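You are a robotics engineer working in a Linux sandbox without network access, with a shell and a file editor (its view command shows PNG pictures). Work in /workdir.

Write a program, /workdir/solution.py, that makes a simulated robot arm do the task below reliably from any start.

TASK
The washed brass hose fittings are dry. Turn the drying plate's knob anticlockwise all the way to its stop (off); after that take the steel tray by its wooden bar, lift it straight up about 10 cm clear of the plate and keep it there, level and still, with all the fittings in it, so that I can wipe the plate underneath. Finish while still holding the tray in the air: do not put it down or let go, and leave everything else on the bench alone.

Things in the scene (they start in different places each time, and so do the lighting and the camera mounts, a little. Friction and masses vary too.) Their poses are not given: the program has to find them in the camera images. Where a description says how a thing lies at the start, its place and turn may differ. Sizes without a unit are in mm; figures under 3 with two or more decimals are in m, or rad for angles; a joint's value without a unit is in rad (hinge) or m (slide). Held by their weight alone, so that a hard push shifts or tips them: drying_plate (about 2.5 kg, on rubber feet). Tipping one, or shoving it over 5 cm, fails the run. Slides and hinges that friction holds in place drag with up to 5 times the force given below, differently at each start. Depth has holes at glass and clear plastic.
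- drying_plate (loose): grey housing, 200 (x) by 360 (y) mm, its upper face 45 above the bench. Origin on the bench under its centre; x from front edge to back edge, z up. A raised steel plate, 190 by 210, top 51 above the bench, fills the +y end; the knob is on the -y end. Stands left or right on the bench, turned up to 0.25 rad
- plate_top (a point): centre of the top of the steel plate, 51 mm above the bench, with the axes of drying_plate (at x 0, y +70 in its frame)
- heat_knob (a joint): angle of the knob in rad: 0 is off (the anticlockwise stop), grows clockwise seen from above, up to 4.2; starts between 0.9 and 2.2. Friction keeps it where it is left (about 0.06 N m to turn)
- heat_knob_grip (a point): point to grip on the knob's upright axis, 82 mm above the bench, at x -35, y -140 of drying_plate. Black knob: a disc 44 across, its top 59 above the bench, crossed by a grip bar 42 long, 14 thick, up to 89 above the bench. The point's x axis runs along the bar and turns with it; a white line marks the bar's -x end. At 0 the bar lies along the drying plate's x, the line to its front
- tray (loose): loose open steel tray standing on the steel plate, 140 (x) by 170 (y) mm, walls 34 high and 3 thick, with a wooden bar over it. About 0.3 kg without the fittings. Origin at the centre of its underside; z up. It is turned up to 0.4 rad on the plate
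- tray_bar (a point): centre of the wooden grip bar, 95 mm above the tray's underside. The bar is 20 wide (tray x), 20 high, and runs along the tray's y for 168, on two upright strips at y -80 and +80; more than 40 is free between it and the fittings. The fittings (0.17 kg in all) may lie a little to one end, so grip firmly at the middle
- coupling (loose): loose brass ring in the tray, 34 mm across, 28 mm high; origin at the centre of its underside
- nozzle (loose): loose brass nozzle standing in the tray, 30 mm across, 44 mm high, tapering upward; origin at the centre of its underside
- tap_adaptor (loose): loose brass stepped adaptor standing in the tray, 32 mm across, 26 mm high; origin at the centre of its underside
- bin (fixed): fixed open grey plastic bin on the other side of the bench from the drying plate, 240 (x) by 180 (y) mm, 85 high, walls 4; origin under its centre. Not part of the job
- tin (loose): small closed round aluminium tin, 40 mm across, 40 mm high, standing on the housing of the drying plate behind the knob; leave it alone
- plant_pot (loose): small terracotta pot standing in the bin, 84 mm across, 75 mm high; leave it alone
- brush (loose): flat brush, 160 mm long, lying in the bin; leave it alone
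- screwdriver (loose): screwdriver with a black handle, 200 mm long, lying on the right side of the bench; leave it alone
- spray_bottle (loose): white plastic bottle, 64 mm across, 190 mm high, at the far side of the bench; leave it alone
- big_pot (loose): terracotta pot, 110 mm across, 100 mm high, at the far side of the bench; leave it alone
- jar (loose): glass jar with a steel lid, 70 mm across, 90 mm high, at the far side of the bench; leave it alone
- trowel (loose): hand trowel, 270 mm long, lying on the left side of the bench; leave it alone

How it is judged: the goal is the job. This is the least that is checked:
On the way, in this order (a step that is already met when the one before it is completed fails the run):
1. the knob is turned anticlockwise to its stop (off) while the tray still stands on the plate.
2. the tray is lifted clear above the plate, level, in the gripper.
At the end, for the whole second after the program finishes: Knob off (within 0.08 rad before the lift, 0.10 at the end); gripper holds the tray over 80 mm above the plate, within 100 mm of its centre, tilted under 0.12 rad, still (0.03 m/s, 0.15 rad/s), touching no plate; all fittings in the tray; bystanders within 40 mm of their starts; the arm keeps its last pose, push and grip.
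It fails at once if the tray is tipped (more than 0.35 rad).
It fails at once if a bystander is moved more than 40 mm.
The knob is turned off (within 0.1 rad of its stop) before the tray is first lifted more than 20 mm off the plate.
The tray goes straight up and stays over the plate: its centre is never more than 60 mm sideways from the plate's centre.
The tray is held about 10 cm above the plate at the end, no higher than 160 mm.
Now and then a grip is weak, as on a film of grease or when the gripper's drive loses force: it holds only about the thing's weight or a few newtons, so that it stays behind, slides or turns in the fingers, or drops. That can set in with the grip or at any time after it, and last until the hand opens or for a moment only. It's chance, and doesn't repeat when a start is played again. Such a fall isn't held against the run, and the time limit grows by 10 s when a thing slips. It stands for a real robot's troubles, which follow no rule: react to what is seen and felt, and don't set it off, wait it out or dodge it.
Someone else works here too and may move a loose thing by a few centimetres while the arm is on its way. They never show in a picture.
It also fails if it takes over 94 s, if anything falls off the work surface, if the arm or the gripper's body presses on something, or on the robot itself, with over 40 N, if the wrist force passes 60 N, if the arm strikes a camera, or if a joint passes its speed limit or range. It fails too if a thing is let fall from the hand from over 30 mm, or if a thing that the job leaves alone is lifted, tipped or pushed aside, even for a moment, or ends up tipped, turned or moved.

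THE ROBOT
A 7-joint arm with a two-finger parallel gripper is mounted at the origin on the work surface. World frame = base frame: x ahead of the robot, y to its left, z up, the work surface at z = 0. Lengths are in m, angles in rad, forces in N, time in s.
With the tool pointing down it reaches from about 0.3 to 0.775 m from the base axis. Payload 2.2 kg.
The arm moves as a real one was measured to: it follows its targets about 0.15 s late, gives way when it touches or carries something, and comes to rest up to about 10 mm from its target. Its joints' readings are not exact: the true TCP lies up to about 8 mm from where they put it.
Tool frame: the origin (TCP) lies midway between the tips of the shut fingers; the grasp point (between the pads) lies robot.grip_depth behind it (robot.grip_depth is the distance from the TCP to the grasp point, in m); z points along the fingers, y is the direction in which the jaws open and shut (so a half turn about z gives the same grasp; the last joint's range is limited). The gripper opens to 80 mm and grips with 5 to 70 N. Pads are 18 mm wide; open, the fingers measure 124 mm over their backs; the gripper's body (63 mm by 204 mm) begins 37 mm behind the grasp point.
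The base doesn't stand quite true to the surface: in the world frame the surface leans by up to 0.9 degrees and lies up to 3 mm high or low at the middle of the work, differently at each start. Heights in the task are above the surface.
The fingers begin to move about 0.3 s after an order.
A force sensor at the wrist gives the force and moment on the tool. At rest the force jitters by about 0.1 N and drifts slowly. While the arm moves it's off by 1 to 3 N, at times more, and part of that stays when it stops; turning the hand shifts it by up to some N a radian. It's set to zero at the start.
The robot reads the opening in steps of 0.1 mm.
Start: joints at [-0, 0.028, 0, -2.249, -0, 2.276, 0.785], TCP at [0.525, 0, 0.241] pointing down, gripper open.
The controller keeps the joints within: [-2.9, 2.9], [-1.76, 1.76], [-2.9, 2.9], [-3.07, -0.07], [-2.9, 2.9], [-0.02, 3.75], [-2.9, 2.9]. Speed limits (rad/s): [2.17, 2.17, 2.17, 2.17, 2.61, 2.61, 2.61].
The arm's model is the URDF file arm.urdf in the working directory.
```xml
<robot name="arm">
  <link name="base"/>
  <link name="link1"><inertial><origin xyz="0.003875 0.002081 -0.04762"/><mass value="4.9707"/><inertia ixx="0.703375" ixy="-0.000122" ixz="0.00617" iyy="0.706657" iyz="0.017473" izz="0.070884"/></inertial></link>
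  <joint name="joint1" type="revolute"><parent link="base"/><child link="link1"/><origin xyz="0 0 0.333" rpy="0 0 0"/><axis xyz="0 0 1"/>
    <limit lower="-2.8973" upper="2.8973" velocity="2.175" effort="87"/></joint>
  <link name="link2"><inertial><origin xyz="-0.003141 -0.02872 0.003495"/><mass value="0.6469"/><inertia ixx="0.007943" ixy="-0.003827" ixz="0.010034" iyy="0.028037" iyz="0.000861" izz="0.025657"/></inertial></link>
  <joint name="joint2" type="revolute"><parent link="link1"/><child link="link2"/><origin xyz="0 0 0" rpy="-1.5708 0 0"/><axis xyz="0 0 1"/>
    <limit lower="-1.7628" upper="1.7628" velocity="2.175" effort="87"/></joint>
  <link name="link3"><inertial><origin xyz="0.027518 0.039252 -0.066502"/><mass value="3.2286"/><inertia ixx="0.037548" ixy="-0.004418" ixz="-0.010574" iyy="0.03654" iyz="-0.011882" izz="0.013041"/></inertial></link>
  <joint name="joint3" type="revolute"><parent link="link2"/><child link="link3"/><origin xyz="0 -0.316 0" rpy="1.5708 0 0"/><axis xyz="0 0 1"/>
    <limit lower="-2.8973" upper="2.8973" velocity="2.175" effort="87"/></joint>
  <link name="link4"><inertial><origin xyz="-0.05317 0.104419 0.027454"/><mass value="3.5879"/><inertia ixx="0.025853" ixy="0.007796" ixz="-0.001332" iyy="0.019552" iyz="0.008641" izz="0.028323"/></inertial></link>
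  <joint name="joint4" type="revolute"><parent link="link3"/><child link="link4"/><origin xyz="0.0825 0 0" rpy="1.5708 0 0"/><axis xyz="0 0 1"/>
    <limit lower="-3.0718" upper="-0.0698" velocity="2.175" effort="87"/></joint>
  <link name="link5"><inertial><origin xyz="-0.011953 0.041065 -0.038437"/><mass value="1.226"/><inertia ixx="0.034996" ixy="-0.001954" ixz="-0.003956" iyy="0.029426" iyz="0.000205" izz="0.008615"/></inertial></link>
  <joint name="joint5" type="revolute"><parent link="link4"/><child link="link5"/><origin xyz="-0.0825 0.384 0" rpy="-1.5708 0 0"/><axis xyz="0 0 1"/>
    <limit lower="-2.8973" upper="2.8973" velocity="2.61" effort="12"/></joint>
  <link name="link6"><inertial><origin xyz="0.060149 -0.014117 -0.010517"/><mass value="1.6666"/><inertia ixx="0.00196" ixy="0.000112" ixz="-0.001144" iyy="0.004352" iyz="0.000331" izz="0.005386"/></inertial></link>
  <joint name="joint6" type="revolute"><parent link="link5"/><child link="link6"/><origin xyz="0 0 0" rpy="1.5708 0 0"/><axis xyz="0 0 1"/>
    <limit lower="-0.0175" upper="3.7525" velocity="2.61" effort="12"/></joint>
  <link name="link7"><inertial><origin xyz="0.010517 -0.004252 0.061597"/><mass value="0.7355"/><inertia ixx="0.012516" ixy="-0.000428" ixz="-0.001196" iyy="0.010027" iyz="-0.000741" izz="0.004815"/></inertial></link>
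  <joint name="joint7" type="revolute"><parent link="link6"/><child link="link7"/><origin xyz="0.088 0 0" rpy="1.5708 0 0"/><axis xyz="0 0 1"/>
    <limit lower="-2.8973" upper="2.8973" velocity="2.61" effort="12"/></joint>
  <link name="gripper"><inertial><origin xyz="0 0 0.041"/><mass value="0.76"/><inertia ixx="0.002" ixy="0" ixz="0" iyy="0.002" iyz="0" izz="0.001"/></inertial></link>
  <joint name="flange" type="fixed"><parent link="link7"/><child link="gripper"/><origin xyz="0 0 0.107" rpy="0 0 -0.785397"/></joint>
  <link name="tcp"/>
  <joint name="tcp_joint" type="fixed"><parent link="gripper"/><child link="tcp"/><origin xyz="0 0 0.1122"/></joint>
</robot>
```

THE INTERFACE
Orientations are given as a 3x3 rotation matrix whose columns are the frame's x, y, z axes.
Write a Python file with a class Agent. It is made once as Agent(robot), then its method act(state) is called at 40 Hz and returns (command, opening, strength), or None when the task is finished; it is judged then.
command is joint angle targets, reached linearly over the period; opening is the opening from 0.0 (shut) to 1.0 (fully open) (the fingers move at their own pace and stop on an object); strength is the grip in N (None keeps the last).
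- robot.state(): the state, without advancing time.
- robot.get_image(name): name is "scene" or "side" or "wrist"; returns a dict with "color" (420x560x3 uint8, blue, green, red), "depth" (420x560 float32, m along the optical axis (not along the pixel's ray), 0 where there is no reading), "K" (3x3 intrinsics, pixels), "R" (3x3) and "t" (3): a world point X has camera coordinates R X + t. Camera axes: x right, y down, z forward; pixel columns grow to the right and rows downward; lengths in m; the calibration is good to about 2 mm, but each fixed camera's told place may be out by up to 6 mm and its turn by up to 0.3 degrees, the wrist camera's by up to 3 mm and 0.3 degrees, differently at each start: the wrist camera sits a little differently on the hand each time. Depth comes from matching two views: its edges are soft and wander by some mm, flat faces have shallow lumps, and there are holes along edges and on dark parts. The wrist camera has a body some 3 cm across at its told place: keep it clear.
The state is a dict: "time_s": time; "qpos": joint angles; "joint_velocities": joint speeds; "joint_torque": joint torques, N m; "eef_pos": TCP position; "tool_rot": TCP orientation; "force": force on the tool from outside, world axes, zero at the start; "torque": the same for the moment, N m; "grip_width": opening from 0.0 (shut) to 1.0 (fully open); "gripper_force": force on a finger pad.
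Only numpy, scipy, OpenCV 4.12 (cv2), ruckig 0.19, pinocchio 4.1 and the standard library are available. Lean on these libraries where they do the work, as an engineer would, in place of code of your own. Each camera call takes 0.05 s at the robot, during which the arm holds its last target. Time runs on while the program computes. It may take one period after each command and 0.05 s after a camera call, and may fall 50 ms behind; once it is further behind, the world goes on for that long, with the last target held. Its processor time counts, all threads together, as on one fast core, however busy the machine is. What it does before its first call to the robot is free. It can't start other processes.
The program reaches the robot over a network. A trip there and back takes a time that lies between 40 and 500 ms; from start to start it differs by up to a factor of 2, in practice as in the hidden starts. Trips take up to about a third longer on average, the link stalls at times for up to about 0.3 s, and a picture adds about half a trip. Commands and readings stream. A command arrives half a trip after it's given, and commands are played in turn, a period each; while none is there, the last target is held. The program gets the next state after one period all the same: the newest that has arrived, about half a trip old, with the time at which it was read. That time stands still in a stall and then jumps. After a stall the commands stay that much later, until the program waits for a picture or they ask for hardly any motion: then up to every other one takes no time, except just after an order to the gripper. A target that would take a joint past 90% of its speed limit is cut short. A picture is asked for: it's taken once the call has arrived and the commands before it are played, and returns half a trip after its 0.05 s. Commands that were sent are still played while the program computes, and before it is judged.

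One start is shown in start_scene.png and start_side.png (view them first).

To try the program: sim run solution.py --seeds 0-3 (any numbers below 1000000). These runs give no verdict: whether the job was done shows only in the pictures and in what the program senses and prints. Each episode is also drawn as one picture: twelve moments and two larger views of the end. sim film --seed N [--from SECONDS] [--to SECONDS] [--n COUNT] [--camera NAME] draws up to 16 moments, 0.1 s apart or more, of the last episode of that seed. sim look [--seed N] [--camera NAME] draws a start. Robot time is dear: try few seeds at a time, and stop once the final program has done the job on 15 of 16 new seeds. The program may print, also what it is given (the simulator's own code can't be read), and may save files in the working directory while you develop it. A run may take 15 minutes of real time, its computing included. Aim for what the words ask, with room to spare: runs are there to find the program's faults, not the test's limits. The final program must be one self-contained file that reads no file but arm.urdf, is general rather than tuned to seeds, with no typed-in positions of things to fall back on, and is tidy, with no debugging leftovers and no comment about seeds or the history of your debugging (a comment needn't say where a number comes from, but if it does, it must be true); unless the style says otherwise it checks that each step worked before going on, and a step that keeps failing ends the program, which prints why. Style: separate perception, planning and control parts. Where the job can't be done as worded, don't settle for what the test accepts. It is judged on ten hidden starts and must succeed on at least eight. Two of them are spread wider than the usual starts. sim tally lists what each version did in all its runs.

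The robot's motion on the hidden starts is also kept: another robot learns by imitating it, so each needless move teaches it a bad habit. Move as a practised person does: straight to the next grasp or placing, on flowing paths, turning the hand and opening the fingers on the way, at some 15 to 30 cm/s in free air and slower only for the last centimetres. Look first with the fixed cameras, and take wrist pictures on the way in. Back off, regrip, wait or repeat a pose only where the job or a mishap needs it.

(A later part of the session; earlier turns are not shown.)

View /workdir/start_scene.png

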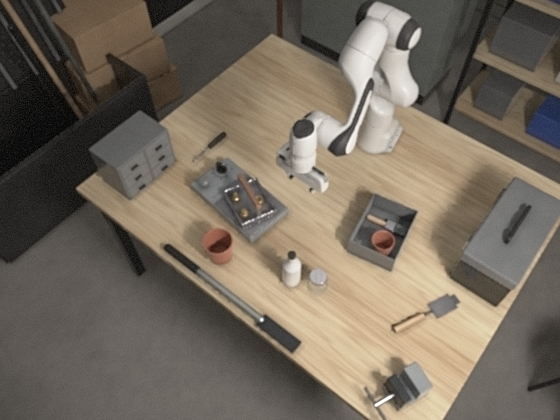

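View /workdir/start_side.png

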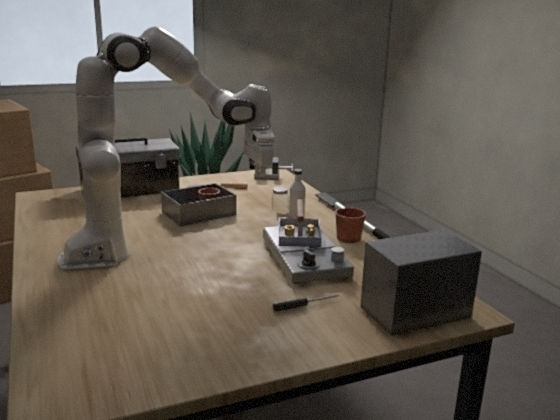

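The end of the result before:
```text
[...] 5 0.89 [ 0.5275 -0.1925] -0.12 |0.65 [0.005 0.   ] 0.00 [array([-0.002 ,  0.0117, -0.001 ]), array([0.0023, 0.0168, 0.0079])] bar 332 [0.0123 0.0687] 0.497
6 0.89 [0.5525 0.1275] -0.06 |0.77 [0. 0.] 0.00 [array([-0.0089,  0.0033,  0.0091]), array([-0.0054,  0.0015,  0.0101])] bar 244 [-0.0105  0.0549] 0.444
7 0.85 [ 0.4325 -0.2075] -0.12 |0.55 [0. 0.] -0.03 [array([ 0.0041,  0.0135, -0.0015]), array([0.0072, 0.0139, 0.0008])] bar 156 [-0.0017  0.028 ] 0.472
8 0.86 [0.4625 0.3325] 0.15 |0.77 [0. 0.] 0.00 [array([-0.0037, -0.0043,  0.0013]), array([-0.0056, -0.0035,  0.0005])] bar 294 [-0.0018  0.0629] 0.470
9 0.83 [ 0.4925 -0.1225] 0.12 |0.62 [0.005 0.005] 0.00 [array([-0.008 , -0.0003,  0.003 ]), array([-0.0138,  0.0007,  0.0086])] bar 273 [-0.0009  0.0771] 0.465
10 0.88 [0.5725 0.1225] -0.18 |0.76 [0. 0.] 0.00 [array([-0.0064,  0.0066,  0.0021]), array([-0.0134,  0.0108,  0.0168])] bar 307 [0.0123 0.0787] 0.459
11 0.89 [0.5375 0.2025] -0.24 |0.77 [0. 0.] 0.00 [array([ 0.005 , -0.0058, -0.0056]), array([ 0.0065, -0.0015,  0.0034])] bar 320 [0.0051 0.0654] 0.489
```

```bash
cd /workdir; sed -n '1,/^if __name__/p' dev/coarse.py | head -n -1 > dev/explore.py; cat >> dev/explore.py <<'E'
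import pinocchio as pin
from scipy.spatial.transform import Rotation as Rot
M=pin.buildModelFromUrdf('arm.urdf');D=M.createData();F=M.getFrameId('tcp')
def toolR(y): return np.array([[np.cos(y),np.sin(y),0],[np.sin(y),-np.cos(y),0],[0,0,-1]])
def ik(q,p):
    q=q.copy();fr=[0,1,3,4,5,6]
    for _ in range(3):
        pin.framesForwardKinematics(M,D,q);T=D.oMf[F]
        e=np.r_[p[:3]-T.translation,pin.log3(toolR(p[3])@T.rotation.T)]
        J=pin.computeFrameJacobian(M,D,q,F,pin.LOCAL_WORLD_ALIGNED)
        q[fr]+=np.linalg.solve(J[:,fr],e)
    return q
class Agent:
    def __init__(s,r): s.r=r;s.g=s.run();s.log=[];s.pics=[];s.op=1.
    def act(s,st):
        s.st=st
        try: next(s.g)
        except StopIteration:
            pickle.dump((s.log,s.pics,s.b),open('/workdir/data/e_%d.pkl'%s.id,'wb'));print(s.id);return None
        s.log.append((st,s.p.copy(),s.q.copy(),s.op))
        return s.q,s.op,20
    def move(s,p,T):
        p0=s.p.copy();n=int(T*40)
        for i in range(1,n+1):
            u=i/n;s.p=p0+(np.array(p)-p0)*(10*u**3-15*u**4+6*u**5);s.q=ik(s.q,s.p);yield
    def wait(s,T):
        for _ in range(int(T*40)):yield
    def pic(s,n):
        im=s.r.get_image('wrist');s.pics.append((n,im,s.r.state(),len(s.log)))
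    def run(s):
        ims=[s.r.get_image(n) for n in('scene','side')];s.id=int(abs(ims[0]['t'][0])*1e6)
        s.b=b=find(ims)[0];c,yaw=b[1:];R=np.array([[np.cos(yaw),-np.sin(yaw)],[np.sin(yaw),np.cos(yaw)]])
        s.q=s.st['qpos'].copy();s.p=np.r_[s.st['eef_pos'],0]
        k=c+R@[-.035,-.14];t=c+R@[0,.07]
        psi=yaw-1.55+(0 if yaw-np.arctan2(k[1],k[0])>.35 else np.pi)
        s.op=.6
        yield from s.move([*k,.18,psi],1.8);s.pic('k0')
        yield from s.wait(.6)
        yield from s.move([*k,.125,psi],.7);s.pic('k1')
        yield from s.wait(.6)
        yield from s.move([*k,.21,psi],.7)
        s.op=1
        yield from s.move([*t,.22,psi],1.2);s.pic('t0')
        yield from s.wait(.4)
        yield from s.move([*t,.18,psi],.6);s.pic('t1')
        yield from s.move([*t,.18,psi+.8],1);yield from s.wait(.6)
E
sim run dev/explore.py --seeds 0,1,6,7 || sim run dev/explore.py --seeds 0-3; ls data pics
```

```text
seed 0: ran (11.76 s, 0.11 s of it while the program computed)
  peaks (forces smoothed over 0.04 s; joint_speed as a share of its limit): {'wrist_N': 1.76, 'joint_speed': 0.53}
  printed:
    374327
seed 1: ran (11.79 s, 0.11 s of it while the program computed)
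  peaks (forces smoothed over 0.04 s; joint_speed as a share of its limit): {'wrist_N': 1.92, 'joint_speed': 0.53}
  printed:
    364309
seed 6: ran (12.67 s, 0.11 s of it while the program computed)
  peaks (forces smoothed over 0.04 s; joint_speed as a share of its limit): {'wrist_N': 1.74, 'joint_speed': 0.6}
  printed:
    376818
seed 7: ran (12.22 s, 0.11 s of it while the program computed)
  peaks (forces smoothed over 0.04 s; joint_speed as a share of its limit): {'wrist_N': 2.19, 'joint_speed': 0.53}
  printed:
    387944
seed 0 drawn, picture: /workdir/pics/film_16_0.png
seed 1 drawn, picture: /workdir/pics/film_16_1.png
seed 6 drawn, picture: /workdir/pics/film_16_6.png
seed 7 drawn, picture: /workdir/pics/film_16_7.png
4 run
data:
e_364309.pkl
e_374327.pkl
e_376818.pkl
e_387944.pkl
g0.pkl
g1.pkl
g10.pkl
g11.pkl
g2.pkl
g3.pkl
g4.pkl
g5.pkl
g6.pkl
g7.pkl
g8.pkl
g9.pkl

pics:
d.png
film_16_0.png
film_16_1.png
film_16_6.png
film_16_7.png
hm.png
look_1.png
look_2.png
look_3.png
```

```bash
cd /workdir; cat > dev/v1.py <<'E'
import pickle,glob,numpy as np,cv2
np.set_printoptions(precision=1,suppress=True,linewidth=200)
rows=[];rows2=[]
for f in sorted(glob.glob('data/e_*')):
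    log,pics,b=pickle.load(open(f,'rb'))
    rows.append(np.hstack([p[1]['color'] for p in pics[:3]]))
    rows2.append(np.hstack([cv2.applyColorMap(np.clip(p[1]['depth']/.3*255,0,255).astype(np.uint8),cv2.COLORMAP_TURBO) for p in pics[:3]]))
cv2.imwrite('pics/a.png',np.vstack(rows));cv2.imwrite('pics/b.png',np.vstack(rows2[:2]))
for i in range(0,len(log),4):
    st,p,q,op=log[i];R=st['tool_rot']
    print(i,'%.2f'%st['time_s'],p*1000,(st['eef_pos']-p[:3])*1000,(st['qpos']-q)*1000,st['force'],st['torque']*100,'%.1f'%(st['grip_width']*80))
for n,im,st,i in pics:
    c=-im['R'].T@im['t'];print(n,i,st['time_s'],st['tool_rot'].T@(c-st['eef_pos'])*1000,im.keys())
E
python dev/v1.py
```

View /workdir/pics/a.png

View /workdir/pics/b.png

```text
0 0.00 [524.3  -0.  240.6  -0. ] [0. 0. 0.] [ 0.   0.8  0.   1.5  0.  -2.4 -0. ] [0. 0. 0.] [-0.7  0.5  1.2] 80.0
4 0.85 [523.8  -1.  240.4  -5. ] [0.5 1.  0.2] [ 2.   1.7 -0.   3.2  0.  -3.1 -3. ] [-0.1 -0.   0.1] [-0.1  1.8  0.1] 80.0
8 0.95 [522.   -5.5 239.6 -26.8] [2.3 5.5 1. ] [ 10.5   5.6   0.   10.4   0.   -6.4 -16.3] [-0.1  0.2 -0. ] [-0.1 -0.  -0.5] 80.0
12 1.05 [518.  -15.1 237.9 -73.6] [ 6.3 15.1  2.7] [ 29.1  13.5   0.   25.3   0.  -13.4 -44.5] [-0.1  0.1 -0.1] [ 0.3 -0.2  0.9] 80.0
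16 1.16 [ 511.5  -30.6  235.2 -149.3] [12.6 30.7  5.2] [ 59.8  25.3   0.   47.4   0.1 -24.3 -89.5] [ 0.2  0.1 -0.1] [ 0.7 -0.   0.3] 80.0
20 1.24 [ 502.5  -52.1  231.3 -254.2] [21.2 52.   8.5] [ 103.2   39.1   -0.    74.6   -0.   -38.8 -150.9] [0.1 0.4 0.1] [ 3.1 -1.5  0.5] 80.0
24 1.27 [ 491.2  -79.   226.6 -385.6] [32.2 78.7 13. ] [ 159.    52.2   -0.1  104.3   -0.   -55.9 -226. ] [0.1 0.5 0. ] [ 3.9 -1.1  0.6] 80.0
28 1.46 [ 478.1 -110.3  221.  -538.2] [41.8 99.9 15. ] [ 210.    61.6   -3.3  124.1   -0.   -74.6 -293.1] [1.6 1.1 0.4] [ 9.2 -5.   2.9] 66.0
32 1.56 [ 463.8 -144.5  215.  -705.1] [ 52.  120.5  17.2] [ 262.6   64.1   -7.   136.5    0.   -93.6 -360.7] [ 0.1 -2.   0. ] [-5.6  0.7 -1.4] 56.2
36 1.66 [ 448.9 -180.1  208.7 -878.5] [ 63.8 145.9  21.1] [ 323.    58.    -8.   142.6   -0.  -111.6 -440. ] [-0.5 -0.3  0.5] [ 1.4 -9.   2.4] 49.2
40 1.74 [  434.2  -215.2   202.5 -1049.7] [ 74.7 172.5  25.4] [ 384.8   40.3   -8.3  135.6    0.  -126.6 -498.5] [0.6 1.3 1.7] [ 19.8 -13.    1.3] 48.2
44 1.84 [  420.4  -248.1   196.7 -1210.4] [ 79.8 183.8  27.2] [ 417.7   10.7  -12.3  105.9    0.  -130.9 -530.3] [ 0.  -0.2  0.1] [ 16.1 -14.1   1.1] 48.0
48 1.96 [  408.2  -277.4   191.5 -1353.1] [ 76.7 174.1  26. ] [ 408.1  -25.1  -21.1   58.4    0.  -121.9 -534.5] [ 2.5  1.  -1.7] [ -0.1 -10.4  -0.4] 48.0
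52 2.05 [  398.   -301.7   187.2 -1471.8] [ 72.4 164.7  24.9] [ 391.3  -55.2  -26.1   16.8    0.  -110.3 -532.7] [ 2.1 -1.6 -0.1] [-7.4 -8.8 -1.4] 48.0
56 2.15 [  390.2  -320.2   183.9 -1562.3] [ 63.7 147.4  22.4] [ 351.6  -77.4  -28.3  -20.1    0.   -93.7 -499.8] [ 1.5 -2.  -2.6] [-10.3  -9.7  -0.3] 48.0
60 2.25 [  385.   -332.7   181.7 -1623.3] [ 51.8 125.7  20.2] [ 298.9  -92.1  -28.7  -47.5    0.   -76.8 -445.2] [-2.1 -1.9 -0.4] [-9.9 -6.7 -1.7] 48.0
64 2.35 [  382.1  -339.6   180.5 -1656.8] [ 37.8 100.4  18.7] [ 237.7  -98.6  -28.9  -62.4    0.   -62.2 -375.4] [-0.6 -1.6 -0.4] [-10.5  -1.   -2.8] 48.0
68 2.46 [  381.1  -342.1   180.  -1668.9] [22.2 71.7 15.4] [ 169.9  -91.1  -28.9  -65.3    0.1  -45.5 -290.7] [-0.4 -2.1  1.4] [-17.2   0.8  -2.5] 48.0
72 2.56 [  381.   -342.3   180.  -1670. ] [ 9.5 48.1 10.6] [ 115.4  -74.3  -28.9  -60.1    0.   -30.7 -214.7] [-2.1 -3.2  0.7] [-16.5   4.2  -4.2] 48.0
76 3.15 [  381.   -342.3   180.  -1670. ] [-4.3  4.7  0.2] [ 19.7 -10.1 -18.   -8.6  -0.  -18.1 -18.5] [-0.6 -2.6 -0.2] [-8.8 -4.9 -2.2] 48.0
80 3.26 [  381.   -342.3   180.  -1670. ] [-4.2  4.9  0.2] [ 19.7 -10.1 -17.6  -8.6   0.  -18.1 -15.9] [-0.9 -2.8 -0.1] [-11.8  -2.8  -2.4] 48.0
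84 3.36 [  381.   -342.3   180.  -1670. ] [-4.3  4.8  0.2] [ 19.4 -10.1 -17.6  -8.6   0.  -18.1 -15.3] [-1.  -2.6 -0.1] [-10.2  -2.2  -3.7] 48.0
88 3.45 [  381.   -342.3   180.  -1670. ] [-4.3  4.8  0.2] [ 19.3 -10.1 -17.6  -8.6   0.  -18.1 -15.1] [-0.8 -2.7 -0. ] [-11.3  -3.9  -2.5] 48.0
92 3.56 [  381.   -342.3   180.  -1670. ] [-4.3  4.8  0.2] [ 19.3 -10.1 -17.6  -8.7  -0.  -18.1 -15. ] [-1.  -2.4 -0.3] [-9.8 -1.9 -2.9] 48.0
96 3.66 [  381.   -342.3   180.  -1670. ] [-4.3  4.8  0.2] [ 19.3 -10.2 -17.6  -8.6   0.  -18.1 -14.9] [-0.8 -2.6 -0.1] [-10.4  -0.9  -2. ] 48.0
100 3.76 [  381.   -342.3   177.6 -1670. ] [-4.3  4.7  2.6] [ 19.3 -14.8 -17.6  -7.3   0.  -23.9 -14.9] [-1.  -2.6 -0.1] [-10.6  -1.8  -4.5] 48.0
104 3.87 [  381.   -342.3   169.4 -1670. ] [-4.3  4.7 10.8] [ 19.3 -31.3 -17.6  -3.3   0.1 -44.5 -14.9] [-0.9 -2.5 -0.1] [-11.9  -2.8  -4.2] 48.0
108 3.97 [  381.   -342.3   156.2 -1670. ] [-4.3  4.7 24. ] [ 19.3 -58.7 -17.6   2.    0.1 -77.3 -14.9] [-0.9 -2.5 -0.2] [-10.6  -2.6  -3.7] 48.0
112 4.06 [  381.   -342.3   141.8 -1670. ] [-4.3  4.8 38.4] [  19.3  -89.8  -17.6    6.1    0.1 -112.5  -14.9] [-0.8 -2.5 -0.1] [-10.3  -3.   -2.5] 48.0
116 4.16 [  381.   -342.3   130.7 -1670. ] [-4.4  4.9 49. ] [  19.3 -113.7  -17.5    8.1    0.  -139.2  -14.9] [-1.3 -3.1  0.5] [-10.9  -2.3  -3.7] 48.0
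120 4.27 [  381.   -342.3   125.6 -1670. ] [-4.4  4.8 49.8] [  19.3 -115.7  -17.6    8.3   -0.  -143.7  -14.9] [-0.7 -2.6  0.7] [-11.3  -3.5  -3.8] 48.0
124 4.36 [  381.   -342.3   125.  -1670. ] [-4.6  5.  40.4] [  19.3  -96.7  -17.6    4.5    0.1 -123.3  -14.9] [-0.8 -2.4  0.8] [-11.5  -4.7  -2.2] 48.0
128 4.88 [  381.   -342.3   125.  -1670. ] [-3.4  3.4 -2.4] [ 19.3   1.3 -17.6  -0.1   0.  -20.4 -14.7] [-1.  -2.7  0.3] [-11.9  -4.8  -2.1] 48.0
132 4.99 [  381.   -342.3   125.  -1670. ] [-3.1  3.1 -2.1] [ 19.3   1.2 -17.7   0.7   0.  -20.3 -14.7] [-1.  -2.6  0.3] [-10.3  -4.2  -3.8] 48.0
136 5.08 [  381.   -342.3   125.  -1670. ] [-3.1  3.1 -2.1] [ 19.3   1.3 -17.6   0.7   0.  -20.3 -14.8] [-0.9 -2.5 -0. ] [-11.5  -2.1  -4. ] 48.0
140 5.18 [  381.   -342.3   125.  -1670. ] [-3.1  3.1 -2.1] [ 19.3   1.3 -17.6   0.7   0.1 -20.3 -14.8] [-0.9 -2.7 -0.2] [-11.9  -4.1  -2.4] 48.0
144 5.29 [  381.   -342.3   125.  -1670. ] [-3.1  3.2 -2.1] [ 19.3   1.2 -17.6   0.7   0.1 -20.3 -14.7] [-1.  -2.6  0. ] [-10.8  -2.3  -1.9] 48.0
148 5.38 [  381.   -342.3   125.  -1670. ] [-3.1  3.2 -2.1] [ 19.3   1.3 -17.6   0.7   0.1 -20.3 -14.8] [-1.1 -2.6  0.1] [-10.9  -4.3  -3.6] 48.0
152 5.48 [  381.   -342.3   128.6 -1670. ] [-3.1  3.1 -5.8] [ 19.3   9.6 -17.6   0.3   0.  -11.6 -14.8] [-0.9 -2.7 -0. ] [-11.4  -3.4  -1.8] 48.0
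156 5.59 [  381.   -342.3   141.4 -1670. ] [ -3.1   3.1 -18.5] [ 19.3  38.1 -17.6  -1.9   0.   19.1 -14.7] [-1.  -2.6 -0.1] [-9.2 -2.6 -2.1] 48.0
160 5.69 [  381.   -342.3   161.8 -1670. ] [ -3.1   3.1 -38.9] [ 19.3  81.9 -17.6  -8.3  -0.   69.3 -14.8] [-0.8 -2.6  0.1] [-11.   -3.3  -2.7] 48.0
164 5.79 [  381.   -342.3   184.1 -1670. ] [ -3.    3.1 -61.1] [ 19.3 126.6 -17.6 -18.9   0.  124.7 -14.8] [-1.1 -2.5  0. ] [-9.3 -3.  -4.1] 48.0
168 5.89 [  381.   -342.3   201.2 -1670. ] [ -2.2   2.4 -77.4] [ 19.3 158.5 -17.6 -27.8   0.  167.9 -14.7] [-1.3 -2.2 -0.7] [-7.4 -0.3 -3.6] 48.0
172 5.99 [  381.   -342.3   209.1 -1670. ] [  1.1  -0.5 -79.1] [ 19.3 164.4 -17.6 -28.    0.  187.4 -14.7] [-1.2 -3.  -1.6] [-9.7 -2.2 -2.8] 48.0
176 6.09 [  381.   -342.3   210.  -1670. ] [  4.6  -3.6 -64.3] [ 19.3 138.2 -17.6 -19.5  -0.  165.8 -14.7] [-0.9 -3.2 -1.8] [-10.7  -0.7  -2.5] 48.0
180 6.17 [  381.6  -340.3   210.1 -1670. ] [  5.7  -6.8 -46.9] [ 15.7 107.  -17.6  -7.6   0.  127.5 -18.3] [-0.4 -2.5 -0.4] [-9.7 -3.8 -2.6] 48.0
184 6.29 [  383.9  -332.3   210.5 -1670. ] [  3.1 -14.4 -16.7] [  0.9  54.3 -17.6  14.7  -0.   56.8 -33.2] [-1.8 -2.6  2.2] [-10.5  -0.5  -2.6] 48.0
188 6.38 [  388.6  -316.4   211.3 -1670. ] [ -3.6 -28.5  -3.3] [-29.3  40.6 -17.6  37.4   0.   20.5 -63.3] [-0.9 -2.4  1.7] [-3.9  4.1 -2.5] 48.0
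192 6.47 [  395.5  -292.9   212.4 -1670. ] [-11.7 -50.8  -0. ] [ -75.1   55.9  -17.6   66.6    0.     3.7 -109.1] [-1.1 -2.4  1.6] [-7.2  2.6 -2.7] 48.0
196 6.59 [  404.   -263.8   213.8 -1670. ] [-21.3 -77.3  -3.9] [-134.1   84.8  -15.2   92.1   -0.     0.8 -165.7] [-1.2 -3.1 -0. ] [-11.8   4.6  -4. ] 48.0
200 6.69 [  413.3  -232.2   215.4 -1670. ] [ -28.9 -102.9   -8. ] [-199.2  111.    -5.9  112.5    0.     0.3 -221.6] [-1.7 -3.7 -0.3] [-19.5   7.1  -2.4] 52.0
204 6.79 [  422.3  -201.4   216.9 -1670. ] [ -31.7 -121.4  -11.9] [-249.9  129.1    4.2  123.4    0.     1.5 -264. ] [-1.8 -5.  -0. ] [-25.5   4.1  -2.5] 61.2
208 6.88 [  430.1  -174.8   218.2 -1670. ] [ -30.8 -128.7  -14.1] [-275.7  131.6   11.7  119.2    0.     3.5 -285.1] [-1.1 -4.8 -0.8] [-23.2   0.5  -3.7] 70.2
212 6.98 [  435.9  -154.9   219.2 -1670. ] [ -25.5 -119.1  -14.2] [-266.2  116.1   18.9   99.3   -0.     5.5 -272.5] [-1.1 -3.9  0.9] [-16.9  -4.3  -3.1] 78.4
216 7.08 [  439.4  -143.    219.8 -1670. ] [-18.2 -97.  -12.3] [-227.3   90.3   24.1   72.5   -0.     6.9 -231.8] [-1.3 -2.6  0.4] [-6.2 -7.3 -4.4] 79.8
220 7.19 [  440.7  -138.5   220.  -1670. ] [-10.8 -66.7  -9.3] [-166.4   61.4   26.    45.6   -0.     7.5 -170.8] [-0.6 -2.4  0.4] [-3.1 -4.  -2.2] 80.0
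224 7.29 [  440.9  -138.    220.  -1670. ] [ -4.8 -39.6  -7. ] [-108.8   40.7   26.    27.3   -0.     7.6 -112.6] [ 0.1 -2.3  1. ] [ 0.1 -2.6 -2.2] 80.0
228 7.80 [  440.9  -138.    220.  -1670. ] [ 3.4 -1.5 -4.8] [-18.   21.   17.5  10.3   0.    7.5 -14.4] [-0.8 -2.7  0.2] [-10.9  -1.2  -3.7] 80.0
232 7.89 [  440.9  -138.    220.  -1670. ] [ 3.3 -1.9 -4.9] [-18.   21.   16.7  10.3  -0.    7.5 -14.5] [-0.8 -2.4  0. ] [-8.8 -2.9 -1.9] 80.0
236 8.00 [  440.9  -138.    220.  -1670. ] [ 3.3 -1.8 -4.9] [-17.9  21.1  16.7  10.3  -0.    7.5 -14.4] [-1.  -2.6  0. ] [-8.  -1.8 -3.7] 80.0
240 8.09 [  440.9  -138.    220.  -1670. ] [ 3.3 -1.9 -4.8] [-18.   21.   16.8  10.3   0.    7.5 -14.4] [-0.9 -2.6 -0.1] [-8.2 -1.1 -2.4] 80.0
244 8.20 [  440.9  -138.    217.4 -1670. ] [ 3.3 -1.9 -2.3] [-18.   16.2  16.7  12.6   0.    0.3 -14.4] [-0.9 -2.4 -0. ] [-8.9 -1.5 -1.9] 80.0
248 8.30 [  440.9  -138.    209.  -1670. ] [ 3.3 -1.8  6.2] [-17.9  -0.1  16.8  19.9  -0.  -23.2 -14.4] [-0.9 -2.5 -0.1] [-8.  -2.3 -2.4] 80.0
252 8.39 [  440.9  -138.    196.9 -1670. ] [ 3.3 -1.9 18.3] [-17.9 -24.5  16.7  29.3  -0.  -57.  -14.5] [-1.  -2.4 -0. ] [-8.  -2.6 -2.8] 80.0
256 8.49 [  440.9  -138.    186.1 -1670. ] [ 3.3 -1.9 29. ] [-18.  -47.4  16.7  36.5  -0.  -87.1 -14.5] [-0.8 -2.4  0. ] [-8.9 -3.1 -3.1] 80.0
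260 8.60 [  440.9  -138.    180.6 -1670. ] [ 2.2 -1.5 33.4] [ -18.   -59.2   16.7   37.2    0.  -102.3  -14.4] [-0.5 -2.5  0.9] [-10.9  -7.6  -2.1] 80.0
264 8.70 [  440.9  -138.    180.  -1669.9] [-1.7 -0.3 30. ] [ -17.9  -60.    16.8   28.3   -0.  -103.8  -14.4] [-0.5 -2.9  0.1] [-7.8 -3.7 -3. ] 80.0
268 9.20 [  440.9  -138.    180.  -1657.2] [-4.9  0.9 -2.4] [-17.9   1.5  16.8   0.7  -0.  -23.1  -1.6] [-0.9 -2.5  0. ] [-9.  -5.1 -2.3] 80.0
272 9.30 [  440.9  -138.    180.  -1606.9] [-4.7  0.8 -2.2] [-17.9   1.5  16.8   1.    0.  -22.7  48.7] [-1.1 -2.6  0.2] [-9.2 -3.9 -3. ] 80.0
276 9.40 [  440.9  -138.    180.  -1511.9] [-4.7  0.8 -2.2] [-18.    1.5  16.7   1.   -0.  -22.6 143.7] [-1.  -2.6 -0. ] [-9.4 -5.9 -4.6] 80.0
280 9.50 [  440.9  -138.    180.  -1380.8] [-4.7  0.8 -2.3] [-17.9   1.5  16.8   1.    0.  -22.5 274.7] [-1.1 -2.7 -0.1] [-9.3 -5.3 -2.4] 80.0
284 9.60 [  440.9  -138.    180.  -1232.6] [-4.7  0.9 -2.2] [-17.6   1.5  16.8   1.    0.  -22.5 423. ] [-1.1 -2.5  0. ] [-10.4  -3.9  -3.6] 80.0
288 9.70 [  440.9  -138.    180.  -1090.2] [-4.5  1.5 -2.2] [-16.4   1.5  16.8   1.    0.  -22.5 546.8] [-0.9 -2.4  0.1] [-8.2 -4.2 -5.9] 80.0
292 9.79 [ 440.9 -138.   180.  -975.3] [-4.3  1.9 -2.2] [-15.5   1.5  16.8   1.   -0.  -22.5 607.1] [-0.7 -2.1 -0.2] [-6.2 -5.2 -6.3] 80.0
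296 9.89 [ 440.9 -138.   180.  -902.4] [-4.3  1.9 -2.2] [-15.5   1.5  16.8   1.    0.  -22.5 581.8] [-0.  -2.4 -0.2] [-6.8 -5.2 -3.7] 80.0
300 10.00 [ 440.9 -138.   180.  -873. ] [-4.3  1.9 -2.2] [-15.4   1.5  16.8   1.   -0.  -22.5 473.5] [-0.  -1.8 -0.1] [-9.1 -5.4 -4. ] 80.0
304 10.10 [ 440.9 -138.   180.  -870. ] [-4.3  1.9 -2.2] [-15.5   1.5  16.7   1.    0.  -22.3 339.8] [-0.4 -2.1 -0.3] [-5.7 -5.2 -1.4] 80.0
308 10.20 [ 440.9 -138.   180.  -870. ] [-4.2  1.9 -2.2] [-15.4   1.5  16.8   1.    0.  -22.1 214.9] [-0.4 -2.  -0.6] [-5.4 -5.1 -2.2] 80.0
312 10.30 [ 440.9 -138.   180.  -870. ] [-4.2  1.8 -2.2] [-15.5   1.5  16.7   1.    0.  -21.7 118.9] [-0.1 -1.2  0. ] [-7.1 -6.8  0.2] 80.0
316 10.40 [ 440.9 -138.   180.  -870. ] [-4.2  1.8 -2.2] [-15.4   1.5  16.8   1.   -0.  -21.6  60.2] [-0.4 -2.4  0.5] [-6.  -4.3 -2. ] 80.0
320 10.50 [ 440.9 -138.   180.  -870. ] [-4.1  1.8 -2.1] [-15.4   1.5  16.8   1.    0.  -21.5  33.1] [ 0.1 -1.8  0.2] [-4.  -6.4  0.4] 80.0
324 10.60 [ 440.9 -138.   180.  -870. ] [-4.1  1.8 -2.1] [-15.4   1.5  16.8   1.    0.  -21.4  22.1] [ 0.1 -1.7 -0. ] [-6.3 -5.3 -1.8] 80.0
k0 72 3.0667 [ 84.9  19.4 -92.9] dict_keys(['color', 'depth', 'K', 'R', 't'])
k1 124 4.7917 [ 84.6  20.6 -98.1] dict_keys(['color', 'depth', 'K', 'R', 't'])
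t0 224 7.7 [ 85.8  19.3 -92.7] dict_keys(['color', 'depth', 'K', 'R', 't'])
t1 264 9.1 [  84.8   21.4 -101. ] dict_keys(['color', 'depth', 'K', 'R', 't'])
```

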